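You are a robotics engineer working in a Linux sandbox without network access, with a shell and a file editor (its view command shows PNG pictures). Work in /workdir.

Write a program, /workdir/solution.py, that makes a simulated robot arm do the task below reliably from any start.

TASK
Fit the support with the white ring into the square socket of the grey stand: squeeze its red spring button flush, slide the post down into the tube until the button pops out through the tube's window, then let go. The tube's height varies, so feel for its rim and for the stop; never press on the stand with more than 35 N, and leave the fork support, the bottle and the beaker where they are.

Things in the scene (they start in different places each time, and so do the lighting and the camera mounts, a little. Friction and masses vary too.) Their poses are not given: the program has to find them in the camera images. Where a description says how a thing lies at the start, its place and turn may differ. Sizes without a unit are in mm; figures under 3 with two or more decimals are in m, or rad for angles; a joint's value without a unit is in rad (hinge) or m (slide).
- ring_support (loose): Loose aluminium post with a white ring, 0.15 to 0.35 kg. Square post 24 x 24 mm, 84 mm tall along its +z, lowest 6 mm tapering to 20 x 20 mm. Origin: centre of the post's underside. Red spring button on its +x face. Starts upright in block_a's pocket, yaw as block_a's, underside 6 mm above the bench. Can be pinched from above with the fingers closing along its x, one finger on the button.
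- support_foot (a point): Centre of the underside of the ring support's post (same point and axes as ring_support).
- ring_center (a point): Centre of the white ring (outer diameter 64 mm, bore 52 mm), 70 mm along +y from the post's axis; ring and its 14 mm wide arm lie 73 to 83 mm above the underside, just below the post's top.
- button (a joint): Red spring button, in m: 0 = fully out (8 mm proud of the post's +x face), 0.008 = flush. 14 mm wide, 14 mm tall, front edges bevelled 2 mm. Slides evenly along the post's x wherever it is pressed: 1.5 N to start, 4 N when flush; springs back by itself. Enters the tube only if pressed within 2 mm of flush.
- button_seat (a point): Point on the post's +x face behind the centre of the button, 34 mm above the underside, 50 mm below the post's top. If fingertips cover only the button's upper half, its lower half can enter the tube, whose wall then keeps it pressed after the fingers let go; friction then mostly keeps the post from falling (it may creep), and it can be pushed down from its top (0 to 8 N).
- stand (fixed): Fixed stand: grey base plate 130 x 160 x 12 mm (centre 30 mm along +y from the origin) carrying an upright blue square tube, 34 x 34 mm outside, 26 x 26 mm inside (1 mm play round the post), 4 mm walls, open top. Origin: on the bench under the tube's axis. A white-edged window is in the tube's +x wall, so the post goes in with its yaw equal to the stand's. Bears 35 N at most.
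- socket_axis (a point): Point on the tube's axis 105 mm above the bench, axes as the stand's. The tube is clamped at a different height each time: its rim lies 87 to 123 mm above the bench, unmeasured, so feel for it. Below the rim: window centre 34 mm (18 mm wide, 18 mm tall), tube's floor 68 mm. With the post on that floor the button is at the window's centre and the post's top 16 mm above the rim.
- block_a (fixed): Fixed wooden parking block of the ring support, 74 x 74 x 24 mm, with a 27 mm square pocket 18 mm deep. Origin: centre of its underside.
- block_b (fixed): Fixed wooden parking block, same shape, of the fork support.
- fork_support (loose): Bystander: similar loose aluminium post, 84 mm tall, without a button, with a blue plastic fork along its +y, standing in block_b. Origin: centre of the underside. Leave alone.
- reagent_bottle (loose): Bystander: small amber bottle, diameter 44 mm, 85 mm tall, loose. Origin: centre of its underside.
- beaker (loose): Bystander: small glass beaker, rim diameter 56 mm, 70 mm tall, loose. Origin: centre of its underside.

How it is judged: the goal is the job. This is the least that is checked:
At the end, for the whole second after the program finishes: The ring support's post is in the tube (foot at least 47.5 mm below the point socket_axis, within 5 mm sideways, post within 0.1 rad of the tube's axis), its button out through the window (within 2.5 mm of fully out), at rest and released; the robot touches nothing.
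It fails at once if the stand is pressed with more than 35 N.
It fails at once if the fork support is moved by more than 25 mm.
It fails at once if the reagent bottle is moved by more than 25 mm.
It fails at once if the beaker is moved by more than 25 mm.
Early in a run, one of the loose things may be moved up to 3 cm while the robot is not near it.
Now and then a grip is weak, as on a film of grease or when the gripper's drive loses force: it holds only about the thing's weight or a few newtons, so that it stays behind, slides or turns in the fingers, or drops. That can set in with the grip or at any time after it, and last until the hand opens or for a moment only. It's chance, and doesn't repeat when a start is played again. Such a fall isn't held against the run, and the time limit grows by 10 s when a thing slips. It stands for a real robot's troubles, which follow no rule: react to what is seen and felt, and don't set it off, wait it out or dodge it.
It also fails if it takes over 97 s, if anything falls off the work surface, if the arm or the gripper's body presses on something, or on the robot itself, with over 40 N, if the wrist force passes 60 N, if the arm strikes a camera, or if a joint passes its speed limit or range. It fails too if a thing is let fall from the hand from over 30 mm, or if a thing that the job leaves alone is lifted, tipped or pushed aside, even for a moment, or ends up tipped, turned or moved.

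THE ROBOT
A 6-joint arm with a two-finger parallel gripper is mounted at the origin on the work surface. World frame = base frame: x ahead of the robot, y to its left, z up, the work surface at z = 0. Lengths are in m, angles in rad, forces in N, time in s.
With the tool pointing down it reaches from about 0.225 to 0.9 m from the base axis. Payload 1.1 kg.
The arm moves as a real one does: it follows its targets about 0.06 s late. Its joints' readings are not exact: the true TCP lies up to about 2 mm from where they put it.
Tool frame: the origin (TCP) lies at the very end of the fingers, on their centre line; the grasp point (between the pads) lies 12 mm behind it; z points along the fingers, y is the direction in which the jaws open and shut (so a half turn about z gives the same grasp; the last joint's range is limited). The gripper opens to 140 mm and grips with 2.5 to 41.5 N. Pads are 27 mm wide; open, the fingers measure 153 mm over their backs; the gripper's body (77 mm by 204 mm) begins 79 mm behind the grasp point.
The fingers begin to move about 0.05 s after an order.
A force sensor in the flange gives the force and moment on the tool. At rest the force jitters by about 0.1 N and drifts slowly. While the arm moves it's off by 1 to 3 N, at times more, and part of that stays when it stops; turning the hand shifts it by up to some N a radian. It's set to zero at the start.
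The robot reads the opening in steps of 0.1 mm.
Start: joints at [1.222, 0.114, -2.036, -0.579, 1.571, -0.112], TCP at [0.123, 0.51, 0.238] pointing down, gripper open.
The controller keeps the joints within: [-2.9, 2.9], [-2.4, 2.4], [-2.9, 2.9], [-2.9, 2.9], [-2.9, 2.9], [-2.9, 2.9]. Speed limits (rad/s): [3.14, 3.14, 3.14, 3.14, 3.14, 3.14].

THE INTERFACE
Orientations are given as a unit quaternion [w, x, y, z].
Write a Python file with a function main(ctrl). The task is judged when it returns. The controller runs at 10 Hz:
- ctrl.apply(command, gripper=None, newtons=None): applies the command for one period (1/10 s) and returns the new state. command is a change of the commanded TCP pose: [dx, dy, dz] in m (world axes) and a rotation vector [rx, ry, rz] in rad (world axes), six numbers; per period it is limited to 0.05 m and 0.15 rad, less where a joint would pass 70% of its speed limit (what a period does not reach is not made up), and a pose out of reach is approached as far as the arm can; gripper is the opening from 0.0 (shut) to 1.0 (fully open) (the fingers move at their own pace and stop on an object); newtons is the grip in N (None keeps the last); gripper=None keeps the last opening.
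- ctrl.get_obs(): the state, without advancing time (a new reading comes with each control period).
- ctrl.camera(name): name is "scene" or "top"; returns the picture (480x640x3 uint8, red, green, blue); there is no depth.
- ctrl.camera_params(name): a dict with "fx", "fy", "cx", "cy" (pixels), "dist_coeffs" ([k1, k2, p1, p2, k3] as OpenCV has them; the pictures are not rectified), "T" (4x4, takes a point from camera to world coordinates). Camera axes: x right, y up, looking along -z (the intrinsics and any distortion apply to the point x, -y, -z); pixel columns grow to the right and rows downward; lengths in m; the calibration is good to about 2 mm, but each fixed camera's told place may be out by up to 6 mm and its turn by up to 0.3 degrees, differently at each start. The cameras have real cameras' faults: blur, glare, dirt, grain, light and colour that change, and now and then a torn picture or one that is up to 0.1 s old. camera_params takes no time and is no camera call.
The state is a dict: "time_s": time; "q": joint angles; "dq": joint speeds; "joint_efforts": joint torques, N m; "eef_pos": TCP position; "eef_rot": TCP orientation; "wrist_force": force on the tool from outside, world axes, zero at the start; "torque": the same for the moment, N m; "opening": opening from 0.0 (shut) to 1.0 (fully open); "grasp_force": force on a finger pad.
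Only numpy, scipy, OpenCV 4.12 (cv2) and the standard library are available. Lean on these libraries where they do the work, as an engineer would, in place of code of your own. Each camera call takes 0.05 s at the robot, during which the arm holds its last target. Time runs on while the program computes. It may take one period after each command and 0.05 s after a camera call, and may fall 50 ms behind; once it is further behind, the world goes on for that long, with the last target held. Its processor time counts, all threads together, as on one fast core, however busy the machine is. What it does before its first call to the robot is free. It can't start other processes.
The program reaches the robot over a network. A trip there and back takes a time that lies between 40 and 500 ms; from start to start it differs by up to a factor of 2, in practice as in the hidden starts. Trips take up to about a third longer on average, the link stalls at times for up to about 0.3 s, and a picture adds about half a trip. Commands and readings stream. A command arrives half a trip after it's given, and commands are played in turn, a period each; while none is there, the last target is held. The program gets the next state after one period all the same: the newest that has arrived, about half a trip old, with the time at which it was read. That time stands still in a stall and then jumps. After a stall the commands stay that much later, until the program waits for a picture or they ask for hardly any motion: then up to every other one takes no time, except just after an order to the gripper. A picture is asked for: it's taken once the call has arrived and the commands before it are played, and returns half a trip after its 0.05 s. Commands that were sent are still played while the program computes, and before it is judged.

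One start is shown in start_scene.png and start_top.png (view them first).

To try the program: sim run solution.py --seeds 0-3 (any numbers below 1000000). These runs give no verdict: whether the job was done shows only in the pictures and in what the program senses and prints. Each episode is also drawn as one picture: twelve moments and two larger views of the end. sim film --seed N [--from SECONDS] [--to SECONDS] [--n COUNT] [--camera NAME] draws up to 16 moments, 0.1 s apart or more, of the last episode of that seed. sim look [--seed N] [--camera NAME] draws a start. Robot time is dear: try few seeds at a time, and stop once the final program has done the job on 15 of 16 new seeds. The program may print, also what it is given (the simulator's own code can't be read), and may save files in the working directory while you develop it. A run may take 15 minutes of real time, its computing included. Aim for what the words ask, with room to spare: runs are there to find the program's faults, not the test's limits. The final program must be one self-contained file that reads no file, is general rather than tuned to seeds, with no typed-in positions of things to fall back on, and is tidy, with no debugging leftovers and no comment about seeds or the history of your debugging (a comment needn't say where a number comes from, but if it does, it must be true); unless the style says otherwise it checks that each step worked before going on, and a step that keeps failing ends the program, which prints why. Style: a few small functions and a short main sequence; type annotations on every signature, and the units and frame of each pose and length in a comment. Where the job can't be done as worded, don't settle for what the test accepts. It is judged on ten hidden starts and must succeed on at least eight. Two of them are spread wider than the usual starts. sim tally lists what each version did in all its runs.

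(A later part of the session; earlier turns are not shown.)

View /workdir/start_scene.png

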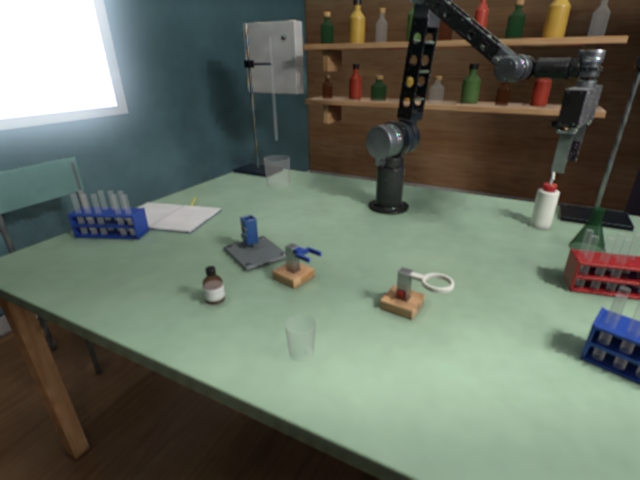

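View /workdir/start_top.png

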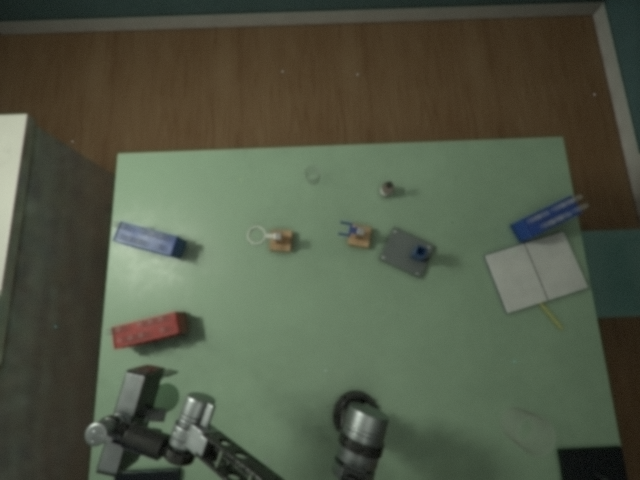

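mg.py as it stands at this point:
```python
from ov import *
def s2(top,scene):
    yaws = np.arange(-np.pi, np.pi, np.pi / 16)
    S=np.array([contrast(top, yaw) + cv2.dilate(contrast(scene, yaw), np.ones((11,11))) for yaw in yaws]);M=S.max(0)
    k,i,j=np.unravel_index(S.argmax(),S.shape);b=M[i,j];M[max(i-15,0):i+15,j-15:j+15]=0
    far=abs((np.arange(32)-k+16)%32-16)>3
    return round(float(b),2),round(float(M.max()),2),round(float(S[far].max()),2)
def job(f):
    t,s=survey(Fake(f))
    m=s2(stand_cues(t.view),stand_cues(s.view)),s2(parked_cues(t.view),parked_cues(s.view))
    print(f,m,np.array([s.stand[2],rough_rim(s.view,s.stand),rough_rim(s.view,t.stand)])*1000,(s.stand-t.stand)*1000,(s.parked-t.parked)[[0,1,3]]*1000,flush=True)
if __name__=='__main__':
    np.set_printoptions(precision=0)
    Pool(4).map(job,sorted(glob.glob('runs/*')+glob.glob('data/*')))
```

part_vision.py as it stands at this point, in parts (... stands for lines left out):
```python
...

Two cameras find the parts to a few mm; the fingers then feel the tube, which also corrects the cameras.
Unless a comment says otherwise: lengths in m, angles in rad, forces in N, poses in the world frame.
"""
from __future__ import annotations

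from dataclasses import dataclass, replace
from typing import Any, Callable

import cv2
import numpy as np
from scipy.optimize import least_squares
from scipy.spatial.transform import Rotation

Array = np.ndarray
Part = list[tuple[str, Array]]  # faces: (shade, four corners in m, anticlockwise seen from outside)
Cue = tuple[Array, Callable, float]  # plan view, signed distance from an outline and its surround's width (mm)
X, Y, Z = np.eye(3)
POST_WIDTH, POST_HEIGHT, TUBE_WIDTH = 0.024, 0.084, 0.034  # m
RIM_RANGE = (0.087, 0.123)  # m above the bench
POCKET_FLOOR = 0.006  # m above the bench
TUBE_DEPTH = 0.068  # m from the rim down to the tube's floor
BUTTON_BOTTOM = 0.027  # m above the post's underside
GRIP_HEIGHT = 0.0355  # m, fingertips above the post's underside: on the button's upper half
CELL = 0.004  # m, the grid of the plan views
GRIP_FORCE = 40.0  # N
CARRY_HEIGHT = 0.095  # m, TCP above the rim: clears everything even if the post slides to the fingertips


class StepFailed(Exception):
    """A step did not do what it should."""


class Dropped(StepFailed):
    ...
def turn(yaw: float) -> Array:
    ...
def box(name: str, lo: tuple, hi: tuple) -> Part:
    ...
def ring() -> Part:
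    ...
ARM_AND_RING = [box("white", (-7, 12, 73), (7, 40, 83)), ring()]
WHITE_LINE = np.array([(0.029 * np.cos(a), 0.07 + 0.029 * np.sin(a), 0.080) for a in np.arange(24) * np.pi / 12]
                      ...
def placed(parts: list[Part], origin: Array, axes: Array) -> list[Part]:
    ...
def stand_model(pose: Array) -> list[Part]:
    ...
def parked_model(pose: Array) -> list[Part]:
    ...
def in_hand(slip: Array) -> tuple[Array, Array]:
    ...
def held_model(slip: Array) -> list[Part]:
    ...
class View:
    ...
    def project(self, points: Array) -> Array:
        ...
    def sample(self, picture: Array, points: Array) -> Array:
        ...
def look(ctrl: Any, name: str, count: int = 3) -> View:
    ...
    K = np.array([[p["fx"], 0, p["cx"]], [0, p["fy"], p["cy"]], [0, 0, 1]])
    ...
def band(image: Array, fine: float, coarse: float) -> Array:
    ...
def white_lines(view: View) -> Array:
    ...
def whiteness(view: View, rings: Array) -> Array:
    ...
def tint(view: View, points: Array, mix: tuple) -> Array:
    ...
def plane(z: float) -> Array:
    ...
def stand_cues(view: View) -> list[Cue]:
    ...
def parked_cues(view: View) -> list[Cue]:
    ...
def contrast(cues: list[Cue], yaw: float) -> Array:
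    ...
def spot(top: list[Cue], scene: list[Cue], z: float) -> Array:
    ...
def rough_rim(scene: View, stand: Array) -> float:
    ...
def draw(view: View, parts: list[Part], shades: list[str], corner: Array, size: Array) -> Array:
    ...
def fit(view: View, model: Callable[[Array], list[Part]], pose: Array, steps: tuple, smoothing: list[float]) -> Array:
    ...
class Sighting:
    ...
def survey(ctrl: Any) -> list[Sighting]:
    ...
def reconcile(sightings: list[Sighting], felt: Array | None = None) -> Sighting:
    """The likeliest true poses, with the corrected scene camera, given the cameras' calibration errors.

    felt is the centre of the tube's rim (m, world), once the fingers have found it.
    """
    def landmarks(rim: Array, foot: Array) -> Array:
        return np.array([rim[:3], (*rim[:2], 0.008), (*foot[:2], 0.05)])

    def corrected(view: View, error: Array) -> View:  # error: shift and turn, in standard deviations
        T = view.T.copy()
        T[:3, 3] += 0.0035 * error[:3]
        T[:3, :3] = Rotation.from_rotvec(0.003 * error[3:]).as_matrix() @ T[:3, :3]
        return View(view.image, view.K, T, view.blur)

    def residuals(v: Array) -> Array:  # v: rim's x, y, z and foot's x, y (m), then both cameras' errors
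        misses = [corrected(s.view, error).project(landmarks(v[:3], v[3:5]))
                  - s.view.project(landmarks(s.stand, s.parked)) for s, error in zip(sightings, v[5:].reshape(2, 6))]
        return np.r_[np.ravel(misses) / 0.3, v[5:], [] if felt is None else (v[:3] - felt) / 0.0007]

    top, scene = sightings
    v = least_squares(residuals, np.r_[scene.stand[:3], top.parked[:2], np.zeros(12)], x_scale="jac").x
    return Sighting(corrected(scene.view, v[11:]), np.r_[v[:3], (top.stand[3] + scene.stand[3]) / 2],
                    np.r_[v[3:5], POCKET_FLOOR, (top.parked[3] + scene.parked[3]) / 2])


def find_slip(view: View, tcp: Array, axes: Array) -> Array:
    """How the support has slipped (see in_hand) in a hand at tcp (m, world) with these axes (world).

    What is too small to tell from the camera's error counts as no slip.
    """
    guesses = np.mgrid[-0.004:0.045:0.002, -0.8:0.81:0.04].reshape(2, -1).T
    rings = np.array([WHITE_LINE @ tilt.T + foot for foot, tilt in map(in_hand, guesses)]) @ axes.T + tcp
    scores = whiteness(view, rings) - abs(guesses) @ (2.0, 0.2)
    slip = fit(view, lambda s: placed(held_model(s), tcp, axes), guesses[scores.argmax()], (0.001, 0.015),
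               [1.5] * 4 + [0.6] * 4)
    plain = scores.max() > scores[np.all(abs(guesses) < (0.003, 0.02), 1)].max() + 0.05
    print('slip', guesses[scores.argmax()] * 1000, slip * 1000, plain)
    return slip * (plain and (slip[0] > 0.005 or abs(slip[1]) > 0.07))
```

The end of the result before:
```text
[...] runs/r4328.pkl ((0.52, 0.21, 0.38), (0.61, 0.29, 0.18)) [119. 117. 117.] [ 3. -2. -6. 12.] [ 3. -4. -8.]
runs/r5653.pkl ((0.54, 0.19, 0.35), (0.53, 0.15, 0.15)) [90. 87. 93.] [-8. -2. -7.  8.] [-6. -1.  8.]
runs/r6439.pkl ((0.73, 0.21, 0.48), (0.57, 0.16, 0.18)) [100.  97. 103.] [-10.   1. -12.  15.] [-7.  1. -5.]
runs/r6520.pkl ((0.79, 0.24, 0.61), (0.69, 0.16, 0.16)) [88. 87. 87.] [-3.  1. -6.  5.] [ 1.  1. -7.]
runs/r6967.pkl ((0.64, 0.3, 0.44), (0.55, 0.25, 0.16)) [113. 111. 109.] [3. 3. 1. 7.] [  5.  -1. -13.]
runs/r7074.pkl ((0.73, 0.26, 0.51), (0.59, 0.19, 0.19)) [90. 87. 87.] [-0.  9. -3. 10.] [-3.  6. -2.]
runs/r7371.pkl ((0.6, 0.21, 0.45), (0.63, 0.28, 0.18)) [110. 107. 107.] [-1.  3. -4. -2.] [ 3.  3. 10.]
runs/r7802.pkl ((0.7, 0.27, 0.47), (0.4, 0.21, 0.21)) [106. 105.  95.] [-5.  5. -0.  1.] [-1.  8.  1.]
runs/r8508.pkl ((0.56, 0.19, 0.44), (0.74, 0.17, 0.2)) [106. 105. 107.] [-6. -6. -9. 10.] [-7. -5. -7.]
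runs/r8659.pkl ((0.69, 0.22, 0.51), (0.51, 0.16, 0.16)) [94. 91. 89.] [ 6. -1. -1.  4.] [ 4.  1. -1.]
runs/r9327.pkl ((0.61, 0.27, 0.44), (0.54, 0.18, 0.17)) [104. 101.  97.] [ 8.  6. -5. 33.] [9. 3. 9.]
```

```bash
cd /workdir; ls; cat part_arm.py; sed -n '/^def survey/,/^def reconcile/p' part_vision.py; sim tally | tail -3
```

```text
data
dev.py
e1.py
e1_body.py
grab.py
hv.py
inj_drop.py
inj_side.py
inj_slide.py
inj_tilt.py
lg.py
mg.py
ov.py
part_arm.py
part_dbg.py
part_inj.py
part_vision.py
pics
pk.py
pv.py
runs
st.py
start_scene.png
start_top.png
t1.py
t2.py
t3.py
t4.py
v.py
vis.py


# ---------------------------------------------------------------- moving and feeling

TOOL_TO_HAND = np.array([Y, X, -Z])  # the hand's frame has x across the jaws and z up along the fingers


def upright(yaw: float, tilt: float = 0.0) -> Rotation:
    """Tool orientation (world) that stands a support upright at this yaw, if turned by tilt in the fingers (rad)."""
    return Rotation.from_matrix(turn(yaw) @ Rotation.from_rotvec(-tilt * X).as_matrix() @ TOOL_TO_HAND)


class Arm:
    """Keeps track of the commanded TCP pose (m, world) and of the newest state."""

    def __init__(self, ctrl: Any) -> None:
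        self.ctrl = ctrl
        start = ctrl.get_obs()["time_s"]
        ctrl.camera("top")
        self.state = ctrl.get_obs()
        self.lag = float(np.clip(self.state["time_s"] - start + 0.2, 0.35, 0.8))  # s from a command to its echo
        self.target = self.position.copy()
        self.rotation = Rotation.from_quat(self.state["eef_rot"], scalar_first=True)

    @property
    def position(self) -> Array:
        """The TCP as read (m, world)."""
        return self.state["eef_pos"]

    @property
    def axes(self) -> Array:
        """The hand's axes as read (3x3, world)."""
        return Rotation.from_quat(self.state["eef_rot"], scalar_first=True).as_matrix() @ TOOL_TO_HAND

    @property
    def gap(self) -> float:
        """Between the fingers, m."""
        return self.state["opening"] * 0.14

    def step(self, shift: Array = 0 * Z, twist: Array = 0 * Z, gap: float | None = None,
             newtons: float | None = None) -> None:
        """One period: shift (m) and twist (rotation vector, rad) in world axes, finger gap in m."""
        self.state = self.ctrl.apply(np.r_[shift, twist], None if gap is None else gap / 0.14, newtons)
        self.target = self.target + shift
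        self.rotation = Rotation.from_rotvec(twist) * self.rotation

    def settle(self) -> Array:
        """Wait until the commands given have shown and arm and fingers rest; returns the wrist force (N, world)."""
        until, forces = self.state["time_s"] + self.lag, []
        for _ in range(30):
            before = self.state
            self.step()
            forces.append(self.state["wrist_force"])
            if (self.state["time_s"] > max(until, before["time_s"])
                    and np.linalg.norm(self.position - before["eef_pos"]) < 0.0003
                    and abs(self.state["opening"] - before["opening"]) < 0.003):
                break
        return np.mean(forces[-2:], 0)

    def move(self, goal: Array, rotation: Rotation | None = None, speed: float = 0.25,
             gap: float | None = None) -> None:
        """Send a smooth straight move to goal (m, world) at a mean speed (m/s), without waiting for its end."""
        shift = goal - self.target
        twist = 0 * Z if rotation is None else (rotation * self.rotation.inv()).as_rotvec()
        seconds = max(np.linalg.norm(shift) / speed, np.linalg.norm(twist) / 0.9, 2.2 * np.linalg.norm(shift) ** 0.5)
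        u = np.linspace(0, 1, int(10 * seconds) + 2)
        for share in np.diff(3 * u**2 - 2 * u**3):
            self.step(share * shift, share * twist, gap)
            gap = None

    def reach(self, goal: Array, rotation: Rotation | None = None, speed: float = 0.25,
              gap: float | None = None) -> Array:
        """Move to goal (m, world) in free space and trim what is left; returns the force at rest (N, world).

        Long moves fall a few mm short of the sum of their commands, so the target is taken anew from the readings.
        """
        self.move(goal, rotation, speed, gap)
        force = self.settle()
        self.target = self.position.copy()
        self.rotation = Rotation.from_quat(self.state["eef_rot"], scalar_first=True)
        miss = np.linalg.norm(goal - self.target)
        if miss > 0.025:
            raise StepFailed(f"the arm stopped {1000 * miss:.0f} mm from its goal")
        self.move(goal, rotation)
        return force

    def fingers(self, gap: float, newtons: float | None = None) -> Array:
        """Open or close to gap (m) and wait; returns the wrist force (N, world)."""
        self.step(gap=gap, newtons=newtons)
        self.step()
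        return self.settle()

    def feel_down(self, stop: float, rest: Array, limit: float, most: float, give: float = 0.0) -> bool:
        """Lower the TCP to a stop expected near the height `stop` (m); True once `limit` (N) above `rest` is felt.

        The arm yields like a spring, so keeping the command close to the newest reading bounds the force to
        about `most` (N) whatever the link's delay. Below `stop` it only creeps.
        `give` (m per N and period) lets the hand yield to side forces.
        """
        stiffness = 6000 / np.linalg.norm(self.position[:2])  # N/m, against a contact that does not slide
        lead, touched = most / stiffness - 0.0003, False
        for _ in range(300):
            force = self.state["wrist_force"] - rest
            touched = force[2] > limit
            if touched or self.position[2] < stop - 0.006:
                break
            side = force * (1, 1, 0)
            side *= max(0.0, 1 - 2.0 / (np.linalg.norm(side) + 1e-9))  # the first 2 N may be the sensor's
            pace = np.clip(self.target[2] - stop, 0.00012, lead / 3)  # m per period
            self.step(give * side - Z * np.clip(self.target[2] - self.position[2] + lead, 0, pace))
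        self.move(np.r_[self.target[:2], self.position[2] + 0.0005])  # takes the load off
        return touched


# ---------------------------------------------------------------- the job

def pinch(arm: Arm, width: float) -> Array:
    """Close lightly on a thing `width` (m) across that cannot move away; returns the TCP centred on it (m, world)."""
    rest, across = arm.settle(), arm.axes @ X
    pull = arm.fingers(0.0, 6.0) - rest
    for _ in range(4):
        spare = (arm.gap - width) / 2  # m, how far the hand is off centre
        if not -0.001 < spare < 0.016:
            break
        if spare < 0.0005:
            return arm.position.copy()
        arm.move(arm.target + across * np.sign(pull @ across) * (spare + 0.0015))
        pull = arm.settle() - rest
    raise StepFailed(f"the fingers closed to {1000 * arm.gap:.1f} mm on a thing of {1000 * width:.0f} mm")


def pinch_tube(arm: Arm, tips: Array, yaw: float) -> Array:
    """Pinch the tube with the fingertips at tips (m, world); returns the step from there to its middle (m, world)."""
    above, across = np.r_[tips[:2], arm.target[2]], turn(yaw) @ X
    arm.reach(above, upright(yaw), gap=0.064)
    arm.move(tips)
    miss = (pinch(arm, TUBE_WIDTH) - tips) @ across * across
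    arm.step(gap=0.064)
    arm.move(above + miss)
    return miss


def feel_tube(arm: Arm, stand: Array) -> Array:
    """Centre of the tube's rim (m, world), by pinching the tube both ways and touching its rim."""
    rim, yaw = stand[:3].copy(), stand[3]
    arm.move(np.r_[rim[:2], 0.16], upright(yaw), speed=0.35, gap=0.064)
    arm.move(rim + 0.010 * Z)
    rim += pinch_tube(arm, rim - 0.012 * Z, yaw)
    rest = arm.reach(rim + 0.004 * Z, gap=0.024)
    if not arm.feel_down(rim[2], rest, 3.0, most=20.0):
        raise StepFailed("the tube's rim was not felt")
    rim[2] = arm.position[2]
    arm.move(rim + 0.010 * Z)
    beside_column = turn(yaw) @ (0.021, 0, -0.005)  # m: the clamp's column stands just behind the tube's -y wall
    return rim + pinch_tube(arm, rim + beside_column, yaw - np.pi / 2)


def holding(arm: Arm) -> bool:
    """Whether the post is between the fingers."""
    return arm.gap > POST_WIDTH - 0.003


def check_held(arm: Arm) -> None:
    """Raise Dropped unless the post is between the fingers."""
    if not holding(arm):
        raise Dropped("the support slipped out of the fingers")


def see_slip(arm: Arm, scene: View) -> Array:
    """The support's slip in the fingers (see in_hand), from a new picture of the corrected scene camera."""
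    view = replace(scene, image=look(arm.ctrl, "scene", 1).image)
    arm.step()
    return find_slip(view, arm.position, arm.axes)


def grip(arm: Arm, foot: Array, yaw: float) -> None:
    """From above, squeeze the button of the support that stands upright with its foot at foot (m, world)."""
    arm.reach(np.r_[foot[:2], arm.target[2]], upright(yaw), gap=0.060)
    arm.move(foot + GRIP_HEIGHT * Z)
    across = turn(yaw) @ X
    arm.step((pinch(arm, POST_WIDTH) - arm.target) @ across * across)
    arm.fingers(0.0, GRIP_FORCE)


def pick(arm: Arm, seen: Sighting) -> None:
    """Grip the parked support, and try the grip with a short lift that leaves its foot in the pocket."""
    foot, yaw = seen.parked[:3], seen.parked[3]
    for tries_left in (2, 1, 0):
        arm.move(np.r_[arm.target[:2], max(arm.target[2], 0.145)])
        arm.move(np.r_[foot[:2], 0.145], upright(yaw), gap=0.060)
        arm.move(np.r_[foot[:2], 0.105])
        grip(arm, foot, yaw)
        arm.move(arm.target + 0.013 * Z, speed=0.03)
        arm.settle()
        slip = see_slip(arm, seen.view)
        if holding(arm) and arm.state["grasp_force"] > 0.8 * GRIP_FORCE and not (slip.any() and tries_left):
            return
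        arm.move(arm.target - np.clip(0.010 - slip[0], 0, 0.010) * Z)
        arm.fingers(0.060)
    raise StepFailed("the support keeps slipping in the fingers")


def enter_tube(arm: Arm, seen: Sighting) -> bool:
    """Carry the support to the tube and lower it as far as it goes; True if the button went in as well."""
    rim, yaw = seen.stand[:3], seen.stand[3]
    arm.move(arm.target + 0.015 * Z, speed=0.04)
    arm.move(np.r_[arm.target[:2], rim[2] + CARRY_HEIGHT], speed=0.2)
    check_held(arm)
    arm.reach(rim + CARRY_HEIGHT * Z, upright(yaw), speed=0.25)
    slip = see_slip(arm, seen.view)
    for aside in (0.0, 0.0035, -0.0035, 0.007, -0.007):  # m along the stand's y, in case the foot lands on the rim
        check_held(arm)
        hand = upright(yaw, slip[1])
        to_foot = hand.as_matrix() @ TOOL_TO_HAND @ in_hand(slip)[0]  # m, world, from the TCP
        rest = arm.reach(rim + turn(yaw) @ (0, aside, 0.005 + 0.003 * slip.any()) - to_foot, hand)
        arm.feel_down(rim[2], rest, 7.0, most=30.0, give=0.00003)
        print('in', arm.state['time_s'], (arm.position - rim) @ turn(yaw) * 1000)
        check_held(arm)
        if arm.position[2] < rim[2] + 0.002:
            return True
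        slip = see_slip(arm, seen.view)
        if (arm.position + arm.axes @ in_hand(slip)[0])[2] < rim[2] - 0.014:
            return False
        arm.move(arm.target + 0.008 * Z)
    raise StepFailed("the post does not enter the tube")


def let_slide(arm: Arm) -> None:
    """Ease the grip bit by bit, so that the pads brake the post as it sinks in the tube; then open."""
    arm.fingers(0.0, 2.5)
    for gap in arm.gap + np.arange(0, 0.0026, 0.0002):
        arm.step(gap=gap)
    arm.fingers(0.050, 7.0)


def press_home(arm: Arm, rim: Array, yaw: float) -> bool:
    """Push the post's top down with shut fingers; True if it stops where the tube's floor must stop it."""
    seated = rim + (POST_HEIGHT - TUBE_DEPTH) * Z  # the top of a seated post
    arm.move(seated + 0.008 * Z, upright(yaw))
    rest = arm.reach(seated + 0.004 * Z, gap=0.0)
    if holding(arm):  # the post still stands high, between the fingers
        print('still high')
        arm.fingers(0.050)
        arm.move(rim + (POST_HEIGHT - BUTTON_BOTTOM + 0.012) * Z)
        arm.settle()
        rest = arm.reach(arm.target - 0.009 * Z, gap=0.0)
    stopped = arm.feel_down(seated[2], rest, 10.0, most=26.0)
    print('pushed', arm.state['time_s'], stopped, (arm.position - seated) * 1000)
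    return stopped and abs(arm.position[2] - seated[2]) < 0.0015


def seat(arm: Arm, stand: Array, button_in: bool) -> None:
    """Take the post from standing in the tube's mouth to its stop, gripping anew if the button rests on the rim."""
    rim, yaw = stand[:3], stand[3]
    for _ in range(3):
        if button_in and press_home(arm, rim, yaw):
            return
        arm.move(arm.target + 0.003 * Z, gap=0.060)
        grip(arm, rim - BUTTON_BOTTOM * Z, yaw)
        rest = arm.settle()
        arm.feel_down(rim[2], rest, 7.0, most=30.0, give=0.00003)
        print('again', arm.state['time_s'], (arm.position - rim) @ turn(yaw) * 1000)
        let_slide(arm)
        button_in = True
    raise StepFailed("the post does not reach the tube's floor")


def fell_into_tube(arm: Arm, seen: Sighting) -> bool:
    """After a drop, look where the support is: True if in the tube, False if back in its pocket."""
    rim = seen.stand[:3]
    arm.reach(np.r_[arm.target[:2], rim[2] + CARRY_HEIGHT], upright(seen.stand[3]), gap=0.060)
    view = replace(seen.view, image=look(arm.ctrl, "scene").image)
    places = [(seen.parked[:3], seen.parked[3]), (rim - BUTTON_BOTTOM * Z, seen.stand[3]),
              (rim - TUBE_DEPTH * Z, seen.stand[3])]
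    leans = Rotation.from_rotvec(np.mgrid[-1:2, -1:2, -1:2].reshape(3, -1).T * 0.05).as_matrix()
    scores = [whiteness(view, WHITE_LINE @ leans @ turn(yaw).T + foot).max() for foot, yaw in places]
    print('where', scores)
    if max(scores) < 0.1:
        raise StepFailed("the support fell and is neither in its pocket nor in the tube")
    return bool(np.argmax(scores))


def bring_to_tube(arm: Arm, seen: Sighting) -> bool:
    """Get the post's foot into the tube, starting again after a drop; True if the button may be in as well."""
    for _ in range(3):
        pick(arm, seen)
        try:
            button_in = enter_tube(arm, seen)
        except Dropped:
            if fell_into_tube(arm, seen):
                arm.reach(seen.stand[:3] + 0.07 * Z)
                return True
        else:
            let_slide(arm)
            return button_in
    raise StepFailed("the support keeps slipping out of the fingers")


def main(ctrl: Any) -> None:
    try:
        sightings = survey(ctrl)
        arm = Arm(ctrl)
        rim = feel_tube(arm, reconcile(sightings).stand)
        print('t', arm.state['time_s'], 'lag', arm.lag, 'felt-seen', (rim - reconcile(sightings).stand[:3]) * 1000, rim)
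        seen = reconcile(sightings, rim)
        seen.stand[:3] = rim
        button_in = bring_to_tube(arm, seen)
        seat(arm, seen.stand, button_in)
        arm.reach(rim + 0.08 * Z)
        print("The ring support is seated in the stand.")
    except StepFailed as failure:
        print(f"Stopped: {failure}.")
def survey(ctrl: Any) -> list[Sighting]:
    """Find the stand and the parked support in the top and the scene camera."""
    top, scene = look(ctrl, "top"), look(ctrl, "scene")
    stand = spot(stand_cues(top), stand_cues(scene), np.mean(RIM_RANGE))
    parked = spot(parked_cues(top), parked_cues(scene), POCKET_FLOOR)
    sightings = []
    for view in (top, scene):
        stand = fit(view, stand_model, stand, (0.001, 0.001, 0, 0.015), [3.0] * 5)
        stand[2] = rough_rim(scene, stand)
        stand = fit(view, stand_model, stand, (0.001, 0.001, 0.001, 0.015), [1.5] * 5 + [0.6] * 7)
        parked = fit(view, parked_model, parked, (0.001, 0.001, 0, 0.015), [3.0] * 4 + [1.5] * 4 + [0.6] * 7)
        sightings.append(Sighting(view, stand.copy(), parked))
    for a, b in ((sightings[0].stand, stand), (sightings[0].parked, parked)):
        if np.any(abs(a - b) > (0.04, 0.04, 0.03, 0.12)):
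            raise StepFailed("the two cameras disagree")
    return sightings


def reconcile(sightings: list[Sighting], felt: Array | None = None) -> Sighting:
version 9, inj_drop.py: 1 runs, on seeds 21; peak wrist force 16 N, highest fall 58 mm, largest shift of a thing to be left alone 0 mm
version 10, dev.py: 1 runs, on seeds 22; peak wrist force 16 N, highest fall 0 mm, largest shift of a thing to be left alone 0 mm
The program as it stands hasn't run.
```

```bash
cd /workdir; python3 - <<'E'
s=open('part_vision.py').read()
s=s.replace("    print('slip', guesses[scores.argmax()] * 1000, slip * 1000, plain)\n","")
a=s.index("    sightings = []\n    for view in (top, scene)");b=s.index("def reconcile(")
s=s[:a]+'''    coarse, fine = [3.0] * 5, [1.5] * 5 + [0.6] * 7
    flat, free = (0.001, 0.001, 0, 0.015), (0.001, 0.001, 0.001, 0.015)  # with the height fixed, and free
    above = Sighting(top, fit(top, stand_model, fit(top, stand_model, stand, flat, coarse), free, fine),
                     fit(top, parked_model, parked, flat, coarse + fine))
    stand = fit(scene, stand_model, np.r_[above.stand[:2], stand[2], above.stand[3]], flat, coarse)
    stand[2] = rough_rim(scene, stand)
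    aside = Sighting(scene, fit(scene, stand_model, stand, free, fine),
                     fit(scene, parked_model, above.parked, flat, coarse + fine))
    if np.any(abs(np.array([above.stand - aside.stand, above.parked - aside.parked])) > (0.04, 0.04, 0.04, 0.12)):
        raise StepFailed("the two cameras disagree")
    return [above, aside]


'''+s[b:]
s=s.replace("    plain = scores","    evident = scores").replace("(plain and","(evident and")
s=s.replace("from typing import Any, Callable","from typing import Any, Callable")
s=s.replace('''GRIP_FORCE = ''','''OPEN = 0.062  # m, a finger gap that clears the tube, or the post with its button out, by 11 mm or more
GRIP_FORCE = ''')
open('part_vision.py','w').write(s)
E
cat > part_arm.py <<'E'


# ---------------------------------------------------------------- moving and feeling

def wrist_angle(point: Array, rotation: Rotation) -> float:
    """Roughly the last joint's angle (rad, within +-pi) for a tool pose (m, world) that points down."""
    across = rotation.apply(Y)
    return (np.arctan2(point[1], point[0]) - np.arctan2(across[1], across[0]) - 1.68 + np.pi) % (2 * np.pi) - np.pi


class Arm:
    """Keeps track of the commanded TCP pose (m, world) and of the newest state."""

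    def __init__(self, ctrl: Any) -> None:
        self.ctrl = ctrl
        start = ctrl.get_obs()["time_s"]
        ctrl.camera("top")  # times the link
        self.state = ctrl.get_obs()
        self.lag = float(np.clip(self.state["time_s"] - start + 0.2, 0.35, 0.8))  # s from a command to its echo
        self.target, self.rotation = self.position.copy(), self.orientation
        self.to_hand = np.array([Y, X, -Z])  # the hand's axes in the tool's: x across the jaws, z up the fingers

    @property
    def position(self) -> Array:
        """The TCP as read (m, world)."""
        return self.state["eef_pos"]

    @property
    def orientation(self) -> Rotation:
        """The tool's orientation as read (world)."""
        return Rotation.from_quat(self.state["eef_rot"], scalar_first=True)

    @property
    def axes(self) -> Array:
        """The hand's axes as read (3x3, world)."""
        return self.orientation.as_matrix() @ self.to_hand

    @property
    def gap(self) -> float:
        """Between the fingers, m."""
        return self.state["opening"] * 0.14

    def upright(self, yaw: float, tilt: float = 0.0) -> Rotation:
        """Tool orientation (world) that holds a support upright at this yaw, if tilted in the fingers (rad)."""
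        return Rotation.from_matrix(turn(yaw) @ Rotation.from_rotvec(-tilt * X).as_matrix() @ self.to_hand)

    def spare_wrist(self, poses: list[Array]) -> None:
        """Work with the hand half a turn round if a pose (x, y, z in m, yaw in rad, world) is near the wrist's end."""
        if max(abs(wrist_angle(pose, self.upright(pose[3]))) for pose in poses) > 2.6:
            self.to_hand = np.array([-Y, -X, -Z])

    def step(self, shift: Array = 0 * Z, twist: Array = 0 * Z, gap: float | None = None,
             newtons: float | None = None) -> None:
        """One period: shift (m) and twist (rotation vector, rad) in world axes, finger gap in m."""
        self.state = self.ctrl.apply(np.r_[shift, twist], None if gap is None else gap / 0.14, newtons)
        self.target = self.target + shift
        self.rotation = Rotation.from_rotvec(twist) * self.rotation

    def settle(self) -> Array:
        """Wait until the commands given have shown and arm and fingers rest; returns the wrist force (N, world)."""
        until, forces = self.state["time_s"] + self.lag, []
        for _ in range(30):
            before = self.state
            self.step()
            forces.append(self.state["wrist_force"])
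            if (self.state["time_s"] > max(until, before["time_s"])
                    and np.linalg.norm(self.position - before["eef_pos"]) < 0.0003
                    and abs(self.state["opening"] - before["opening"]) < 0.003):
                break
        return np.mean(forces[-2:], 0)

    def move(self, goal: Array, rotation: Rotation | None = None, speed: float = 0.25,
             gap: float | None = None) -> None:
        """Send a smooth straight move to goal (m, world) at a mean speed (m/s), without waiting for its end."""
        shift = goal - self.target
        twist = 0 * Z if rotation is None else (rotation * self.rotation.inv()).as_rotvec()
        swing = np.arctan2(goal[1], goal[0]) - np.arctan2(self.target[1], self.target[0])  # rad, of the base
        wrist = wrist_angle(self.target, self.rotation) + swing - twist[2]
        twist[2] += 2 * np.pi * np.round(wrist / (2 * np.pi))  # the long way round if the wrist's end is in the way
        seconds = max(np.linalg.norm(shift) / speed, np.linalg.norm(twist) / 0.9, abs(swing - twist[2]) / 1.2,
                      2.2 * np.linalg.norm(shift) ** 0.5)
        u = np.linspace(0, 1, int(10 * seconds) + 2)
        for share in np.diff(3 * u**2 - 2 * u**3):
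            self.step(share * shift, share * twist, gap)
            gap = None

    def reach(self, goal: Array, rotation: Rotation | None = None, gap: float | None = None) -> Array:
        """Move to goal (m, world) in free space and trim what is left; returns the force at rest (N, world).

        Long moves end a few mm off the sum of their commands, so the target is taken anew from the readings.
        """
        self.move(goal, rotation, gap=gap)
        for _ in range(3):
            force = self.settle()
            self.target, self.rotation = self.position.copy(), self.orientation
            miss = np.linalg.norm(goal - self.target)
            self.move(goal, rotation)
            if miss < 0.012:
                return force
        raise StepFailed(f"the arm stays {1000 * miss:.0f} mm from its goal")

    def fingers(self, gap: float, newtons: float | None = None) -> Array:
        """Open or close to gap (m) and wait; returns the wrist force (N, world)."""
        self.step(gap=gap, newtons=newtons)
        self.step()
        return self.settle()

    def feel_down(self, stop: float, rest: Array, limit: float, most: float, give: float = 0.0) -> float:
        """Lower the TCP until it feels `limit` (N) above `rest` (N, world); returns the height reached (m).

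        It creeps below the expected height `stop` (m) and gives up at SEARCH below that. The arm yields like a
        spring, so keeping the command close to the newest reading bounds the force to about `most` (N) whatever
        the link's delay. `give` (m per N and period) lets the hand yield to side forces.
        """
        stiffness = 6000 / np.linalg.norm(self.position[:2])  # N/m, against a contact that does not slide
        lead, moved_at = most / stiffness - 0.0003, self.state["time_s"]
        for _ in range(300):
            force, height = self.state["wrist_force"] - rest, self.position[2]
            if force[2] > limit or height < stop - SEARCH:
                self.move(np.r_[self.target[:2], height + 0.0012])  # takes the load off
                return height
            side = force * (1, 1, 0)
            side *= max(0.0, 1 - 2.0 / (np.linalg.norm(side) + 1e-9))  # the first 2 N may be the sensor's
            pace = np.clip(self.target[2] - stop, 0.00012, lead / 3)  # m per period
            drop = np.clip(self.target[2] - height + lead, 0, pace)
            if drop > 0.00005:
                moved_at = self.state["time_s"]
            elif self.state["time_s"] > moved_at + self.lag:  # held up below the limit: a sliding contact is softer
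                lead += 0.0004
            self.step(give * side - drop * Z)
        raise StepFailed("the arm gets no further down")


# ---------------------------------------------------------------- the job

def pinch(arm: Arm, width: float) -> Array:
    """Close lightly on a thing `width` (m) across that cannot move away; returns the TCP centred on it (m, world)."""
    rest, across = arm.settle(), arm.axes @ X
    pull = arm.fingers(0.0, 6.0) - rest
    for _ in range(4):
        spare = (arm.gap - width) / 2  # m, how far the hand is off centre
        if not -0.001 < spare < 0.016:
            break
        if spare < 0.0005:
            return arm.position.copy()
        arm.move(arm.target + across * np.sign(pull @ across) * (spare + 0.0015))
        pull = arm.settle() - rest
    raise StepFailed(f"the fingers closed to {1000 * arm.gap:.1f} mm on a thing of {1000 * width:.0f} mm")


def pinch_tube(arm: Arm, tips: Array, yaw: float) -> Array:
    """Pinch the tube along yaw (rad) with the TCP at tips (m, world); returns the step to its middle (m, world)."""
    above, across = np.r_[tips[:2], arm.target[2]], turn(yaw) @ X
    arm.reach(above, arm.upright(yaw), OPEN)
    arm.move(tips)
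    miss = (pinch(arm, TUBE_WIDTH) - tips) @ across * across
    arm.step(gap=OPEN)
    arm.move(above + miss)
    return miss


def feel_tube(arm: Arm, stand: Array) -> Array:
    """Centre of the rim (m, world) of the stand as seen, by pinching its tube both ways and touching the rim."""
    rim, yaw = stand[:3].copy(), stand[3]
    arm.move(np.r_[rim[:2], TRAVEL_HEIGHT], arm.upright(yaw), speed=0.35, gap=OPEN)
    arm.move(rim + 0.010 * Z)
    rim += pinch_tube(arm, rim - 0.012 * Z, yaw)
    rest = arm.reach(rim + 0.004 * Z, gap=POST_WIDTH)
    rim[2] = arm.feel_down(rim[2], rest, 3.0, most=20.0)
    if rim[2] < stand[2] - SEARCH:
        raise StepFailed("the tube's rim was not felt")
    arm.move(rim + 0.010 * Z)
    beside_column = turn(yaw) @ (0.021, 0, -0.005)  # m: the clamp's column stands just behind the tube's -y wall
    return rim + pinch_tube(arm, rim + beside_column, yaw + np.copysign(np.pi / 2, arm.state["q"][5]))


def holding(arm: Arm) -> bool:
    """Whether the post is between the fingers."""
    return arm.gap > POST_WIDTH - 0.003


def check_held(arm: Arm) -> None:
    """Raise Dropped unless the post is between the fingers."""
    if not holding(arm):
        raise Dropped("the support slipped out of the fingers")


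def see_slip(arm: Arm, scene: View) -> Array:
    """The support's slip in the fingers (see in_hand), from a new picture of the corrected scene camera."""
    view = replace(scene, image=look(arm.ctrl, "scene", 1).image)
    arm.step()
    slip = find_slip(view, arm.position, arm.axes)
    if slip.any():
        print(f"The support has slid {1000 * slip[0]:.0f} mm and turned {slip[1]:.2f} rad in the fingers.")
    return slip


def grip(arm: Arm, foot: Array, yaw: float) -> None:
    """From above, squeeze the button of the support that stands upright at foot (m, world) with this yaw (rad)."""
    arm.reach(np.r_[foot[:2], arm.target[2]], arm.upright(yaw), OPEN)
    arm.move(foot + GRIP_HEIGHT * Z)
    across = turn(yaw) @ X
    arm.step((pinch(arm, POST_WIDTH) - arm.target) @ across * across)
    arm.fingers(0.0, GRIP_FORCE)


def pick(arm: Arm, seen: Sighting) -> None:
    """Grip the parked support, and try the grip with a short lift that leaves its foot in the pocket."""
    foot, yaw = seen.parked[:3], seen.parked[3]
    arm.move(np.r_[arm.target[:2], max(arm.target[2], TRAVEL_HEIGHT)])
    arm.move(np.r_[foot[:2], TRAVEL_HEIGHT], arm.upright(yaw), gap=OPEN)
    arm.move(foot + (POST_HEIGHT + 0.015) * Z)
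    for tries_left in (2, 1, 0):
        grip(arm, foot, yaw)
        arm.move(arm.target + 0.013 * Z, speed=0.03)
        arm.settle()
        slip = see_slip(arm, seen.view)
        if holding(arm) and arm.state["grasp_force"] > 0.8 * GRIP_FORCE and not (slip.any() and tries_left):
            return
        print("The grip is weak; gripping again.")
        arm.move(arm.target - np.clip(0.010 - slip[0], 0, 0.010) * Z)
        arm.fingers(OPEN)
    raise StepFailed("the support keeps slipping in the fingers")


def lower_to_rim(arm: Arm, rim: Array, rest: Array) -> bool:
    """Slide the held post down the tube; True if the fingertips came to the rim (m, world)."""
    return arm.feel_down(rim[2], rest, 7.0, most=30.0, give=0.00003) < rim[2] + 0.002


def enter_tube(arm: Arm, seen: Sighting) -> bool:
    """Carry the support to the tube and lower it as far as it goes; True if the button went in as well."""
    rim, yaw = seen.stand[:3], seen.stand[3]
    arm.move(arm.target + 0.015 * Z, speed=0.04)
    arm.move(np.r_[arm.target[:2], rim[2] + CARRY_HEIGHT], speed=0.2)
    check_held(arm)
    arm.reach(rim + CARRY_HEIGHT * Z, arm.upright(yaw))
    check_held(arm)
    slip = see_slip(arm, seen.view)
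    for aside in (0.0, 0.0035, -0.0035, 0.007, -0.007):  # m along the stand's y, in case the foot lands on the rim
        hand = arm.upright(yaw, slip[1])
        to_foot = hand.as_matrix() @ arm.to_hand @ in_hand(slip)[0]  # m, world, from the TCP
        rest = arm.reach(rim + turn(yaw) @ (0, aside, 0.008 if slip.any() else 0.005) - to_foot, hand)
        check_held(arm)
        button_in = lower_to_rim(arm, rim, rest)
        check_held(arm)
        if button_in:
            return True
        slip = see_slip(arm, seen.view)
        if (arm.position + arm.axes @ in_hand(slip)[0])[2] < rim[2] - 0.014:  # deep enough to stand on its own
            return False
        print("The post caught on the rim; trying beside that spot.")
        arm.move(arm.target + 0.008 * Z)
    raise StepFailed("the post does not enter the tube")


def let_slide(arm: Arm) -> None:
    """Ease the grip bit by bit, so that the pads brake the post as it sinks in the tube; then open."""
    arm.fingers(0.0, 2.5)
    for gap in arm.gap + np.arange(0, 0.0026, 0.0002):
        arm.step(gap=gap)
    arm.fingers(OPEN, 7.0)


def fell_into_tube(arm: Arm, seen: Sighting) -> bool:
    """After a drop, look where the support is: True if in the tube, False if back in its pocket."""
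    rim, yaw = seen.stand[:3], seen.stand[3]
    arm.reach(np.r_[arm.target[:2], rim[2] + CARRY_HEIGHT], gap=OPEN)
    view = replace(seen.view, image=look(arm.ctrl, "scene").image)
    places = [(seen.parked[:3], seen.parked[3]), (rim - BUTTON_BOTTOM * Z, yaw), (rim - TUBE_DEPTH * Z, yaw)]
    leans = Rotation.from_rotvec(np.mgrid[-2:3, -1:2, -1:2].reshape(3, -1).T * 0.04).as_matrix()
    scores = [whiteness(view, WHITE_LINE @ leans @ turn(heading).T + foot).max() for foot, heading in places]
    if max(scores) < 0.1:
        raise StepFailed("the support fell and is neither in its pocket nor in the tube")
    return bool(np.argmax(scores))


def bring_to_tube(arm: Arm, seen: Sighting) -> bool:
    """Leave the post standing in the tube, starting again after a drop; True if the button may be in as well."""
    for _ in range(3):
        pick(arm, seen)
        try:
            button_in = enter_tube(arm, seen)
        except Dropped:
            print("The support slipped out of the fingers; looking for it.")
            if fell_into_tube(arm, seen):
                arm.reach(seen.stand[:3] + 0.07 * Z, arm.upright(seen.stand[3]))
                return True
        else:
            let_slide(arm)
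            return button_in
    raise StepFailed("the support keeps slipping out of the fingers")


def press_home(arm: Arm, rim: Array, yaw: float) -> bool:
    """Push the post's top down with shut fingers; True if it stops where the floor under rim (m, world) stops it."""
    seated = rim + (POST_HEIGHT - TUBE_DEPTH) * Z  # m, world: the top of a seated post
    arm.move(seated + 0.008 * Z, arm.upright(yaw))
    rest = arm.reach(seated + 0.004 * Z, gap=0.0)
    if holding(arm):  # the post still stands high, between the fingers
        arm.fingers(OPEN)
        arm.move(rim + (POST_HEIGHT - BUTTON_BOTTOM + 0.012) * Z)
        arm.settle()
        rest = arm.reach(arm.target - 0.009 * Z, gap=0.0)
    return abs(arm.feel_down(seated[2], rest, 10.0, most=26.0) - seated[2]) < 0.0015


def seat(arm: Arm, stand: Array, button_in: bool) -> None:
    """Take the post from standing in the tube to its stop, gripping anew while its button rests on the rim."""
    rim, yaw = stand[:3], stand[3]
    regrips = 0
    while not ((button_in or regrips) and press_home(arm, rim, yaw)):
        if regrips == 2:
            raise StepFailed("the post does not reach the tube's floor")
        print("The button is not in the tube; gripping again.")
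        arm.move(arm.target + 0.003 * Z, gap=OPEN)
        grip(arm, rim - BUTTON_BOTTOM * Z, yaw)
        lower_to_rim(arm, rim, arm.settle())
        let_slide(arm)
        regrips += 1


def find_things(ctrl: Any) -> list[Sighting]:
    """Survey the bench, a second time if the first pictures were no good."""
    try:
        return survey(ctrl)
    except StepFailed:
        return survey(ctrl)


def main(ctrl: Any) -> None:
    try:
        sightings = find_things(ctrl)
        arm, rough = Arm(ctrl), reconcile(sightings)
        arm.spare_wrist([rough.stand, rough.parked])
        seen = reconcile(sightings, felt=feel_tube(arm, rough.stand))
        button_in = bring_to_tube(arm, seen)
        seat(arm, seen.stand, button_in)
        arm.reach(seen.stand[:3] + CARRY_HEIGHT * Z)
        print("The ring support is at the tube's stop and released.")
    except StepFailed as failure:
        print(f"Stopped: {failure}.")
E
python3 - <<'E'
s=open('/workdir/part_vision.py').read()
s=s.replace("CARRY_HEIGHT = ","SEARCH = 0.006  # m, how far below its expected height a stop is felt for\nTRAVEL_HEIGHT = 0.15  # m above the bench: the empty hand clears everything\nCARRY_HEIGHT = ")
s=s.replace("    return Sighting(corrected(scene.view, v[11:]), np.r_[v[:3], (","    rim = v[:3] if felt is None else felt\n    return Sighting(corrected(scene.view, v[11:]), np.r_[rim, (")
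open('/workdir/part_vision.py','w').write(s)
E
cat part_vision.py part_arm.py > solution.py; awk 'length>120{print FILENAME": "FNR}' solution.py; wc -l solution.py
cat > part_inj.py <<'E'

_n = [0]
if MODE == 'drop':
    _lr = lower_to_rim
    def lower_to_rim(arm, rim, rest):
        if not _n[0]:
            _n[0] = 1; arm.move(arm.target - 0.02 * Z, speed=0.01); arm.fingers(0.036); arm.move(arm.target + 0.05 * Z); arm.fingers(0.0); return False
        return _lr(arm, rim, rest)
if MODE == 'stay':
    _et = enter_tube
    def enter_tube(arm, seen):
        if not _n[0]:
            _n[0] = 1; arm.move(arm.target - 0.008 * Z); arm.fingers(0.045); arm.move(arm.target + 0.065 * Z); arm.fingers(0.0)
        return _et(arm, seen)
if MODE == 'flip':
    def _sw(s, poses): s.to_hand = np.array([-Y, -X, -Z])
    Arm.spare_wrist = _sw
    _g = grip
    def grip(arm, foot, yaw):
        _g(arm, foot, yaw)
        if not _n[0]: _n[0] = 1; arm.fingers(0.0, 15.0)
E
cat solution.py part_dbg.py > dev.py
for m in drop:21 stay:22 flip:11; do (cat dev.py; echo "MODE='${m%:*}'"; cat part_inj.py) > inj_${m%:*}.py; echo == $m; sim run inj_${m%:*}.py --seeds ${m#*:}-${m#*:} | cut -c1-200; done; OPENBLAS_NUM_THREADS=1 python3 mg.py | sort | cut -c1-16,58-
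```

```text
679 solution.py
== drop:21
seed 21: ran (77.75 s, 3.14 s of it while the program computed)
  peaks (forces smoothed over 0.04 s; joint_speed as a share of its limit): {'wrist_N': 15.61, 'joint_speed': 0.52}
  printed:
    runs/r1176.pkl
    The support slipped out of the fingers; looking for it.
    The button is not in the tube; gripping again.
    The ring support is at the tube's stop and released.
seed 21 drawn, picture: /workdir/pics/film_35_21.png
1 run
== stay:22
seed 22: ran (69.39 s, 3.3 s of it while the program computed)
  peaks (forces smoothed over 0.04 s; joint_speed as a share of its limit): {'wrist_N': 16.43, 'joint_speed': 0.48}
  printed:
    runs/r7802.pkl
    The support slipped out of the fingers; looking for it.
    The ring support is at the tube's stop and released.
seed 22 drawn, picture: /workdir/pics/film_36_22.png
1 run
== flip:11
seed 11: ran (63.15 s, 3.33 s of it while the program computed)
  peaks (forces smoothed over 0.04 s; joint_speed as a share of its limit): {'wrist_N': 13.98, 'joint_speed': 0.55}
  printed:
    runs/r2396.pkl
    The grip is weak; gripping again.
    The ring support is at the tube's stop and released.
seed 11 drawn, picture: /workdir/pics/film_37_11.png
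1 run
data/g0.pkl ((0. 109. 121.] [-15.  -3.   1.  10.] [-13.  -6.  31.]
data/g1.pkl ((0.. 117.  87.] [14. -5. -3. 24.] [ 10.  -8. -20.]
data/g2.pkl ((0. 107. 107.] [-1.  2. -5.  5.] [ 3.  4. 11.]
data/g3.pkl ((0.89. 87.] [-1.  9. -3. -7.] [-3.  6. -2.]
data/g4.pkl ((0. 95. 91.] [ 4. -5. -4. 14.] [ 0. -3. 29.]
data/g5.pkl ((0. 107. 103.] [ 3.  1. -5.  4.] [ 5.  0. 14.]
data/g6.pkl ((0. 87. 87.] [-3. -3. -9. 10.] [-0. -6.  5.]
data/g7.pkl ((0.. 103. 107.] [ -5.   1.   3. -23.] [-4.  3. -4.]
runs/r0847.pkl (110. 107. 103.] [-0.  4. -2. 10.] [ 4.  6. 13.]
runs/r1176.pkl ( 93.  93. 101.] [-13. -10.   0.  11.] [ -9. -10.  26.]
runs/r1878.pkl (106. 105.  89.] [10. 10. -1.  8.] [13. 12. -3.]
runs/r2309.pkl (101.  97.  95.] [  4.   2.   3. -32.] [  8.   2. -47.]
runs/r2396.pkl (92. 89. 87.] [ 6. -4. -3. 13.] [ 5. -5. -4.]
runs/r2780.pkl (21. 117.  87.] [14. -5. -1. 19.] [ 10.  -8. -16.]
runs/r2901.pkl (117. 113. 107.] [13. -7.  1. 19.] [14. -6. 15.]
runs/r3341.pkl (95. 95. 89.] [ 3. -5. -1.  6.] [ 0. -3. 28.]
runs/r4328.pkl (119. 117. 117.] [ 3. -2. -6. 13.] [ 3. -4. -7.]
runs/r5653.pkl (90. 87. 93.] [-8. -2. -6.  9.] [-6. -1.  6.]
runs/r6439.pkl (100.  97. 101.] [ -9.   1. -11.  21.] [-7.  2.  3.]
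runs/r6520.pkl (88. 87. 87.] [-3.  1. -6.  5.] [ 2.  1. -2.]
runs/r6967.pkl (14. 111. 109.] [ 3.  3.  1. -4.] [ 5. -1. -8.]
runs/r7074.pkl (90. 87. 87.] [-0.  9. -2. 16.] [-3.  6. -1.]
runs/r7371.pkl (10. 107. 107.] [-1.  3. -5. -1.] [ 3.  4. 11.]
runs/r7802.pkl (6. 105.  95.] [-5.  5. -2.  0.] [-1.  8. -1.]
runs/r8508.pkl (06. 103. 107.] [-6. -6. -7.  5.] [-7. -5. -8.]
runs/r8659.pkl (94. 91. 89.] [ 6. -1. -1.  1.] [ 4.  1. -5.]
runs/r9327.pkl (104. 101.  97.] [ 8.  7. -4. 33.] [9. 3. 6.]
```

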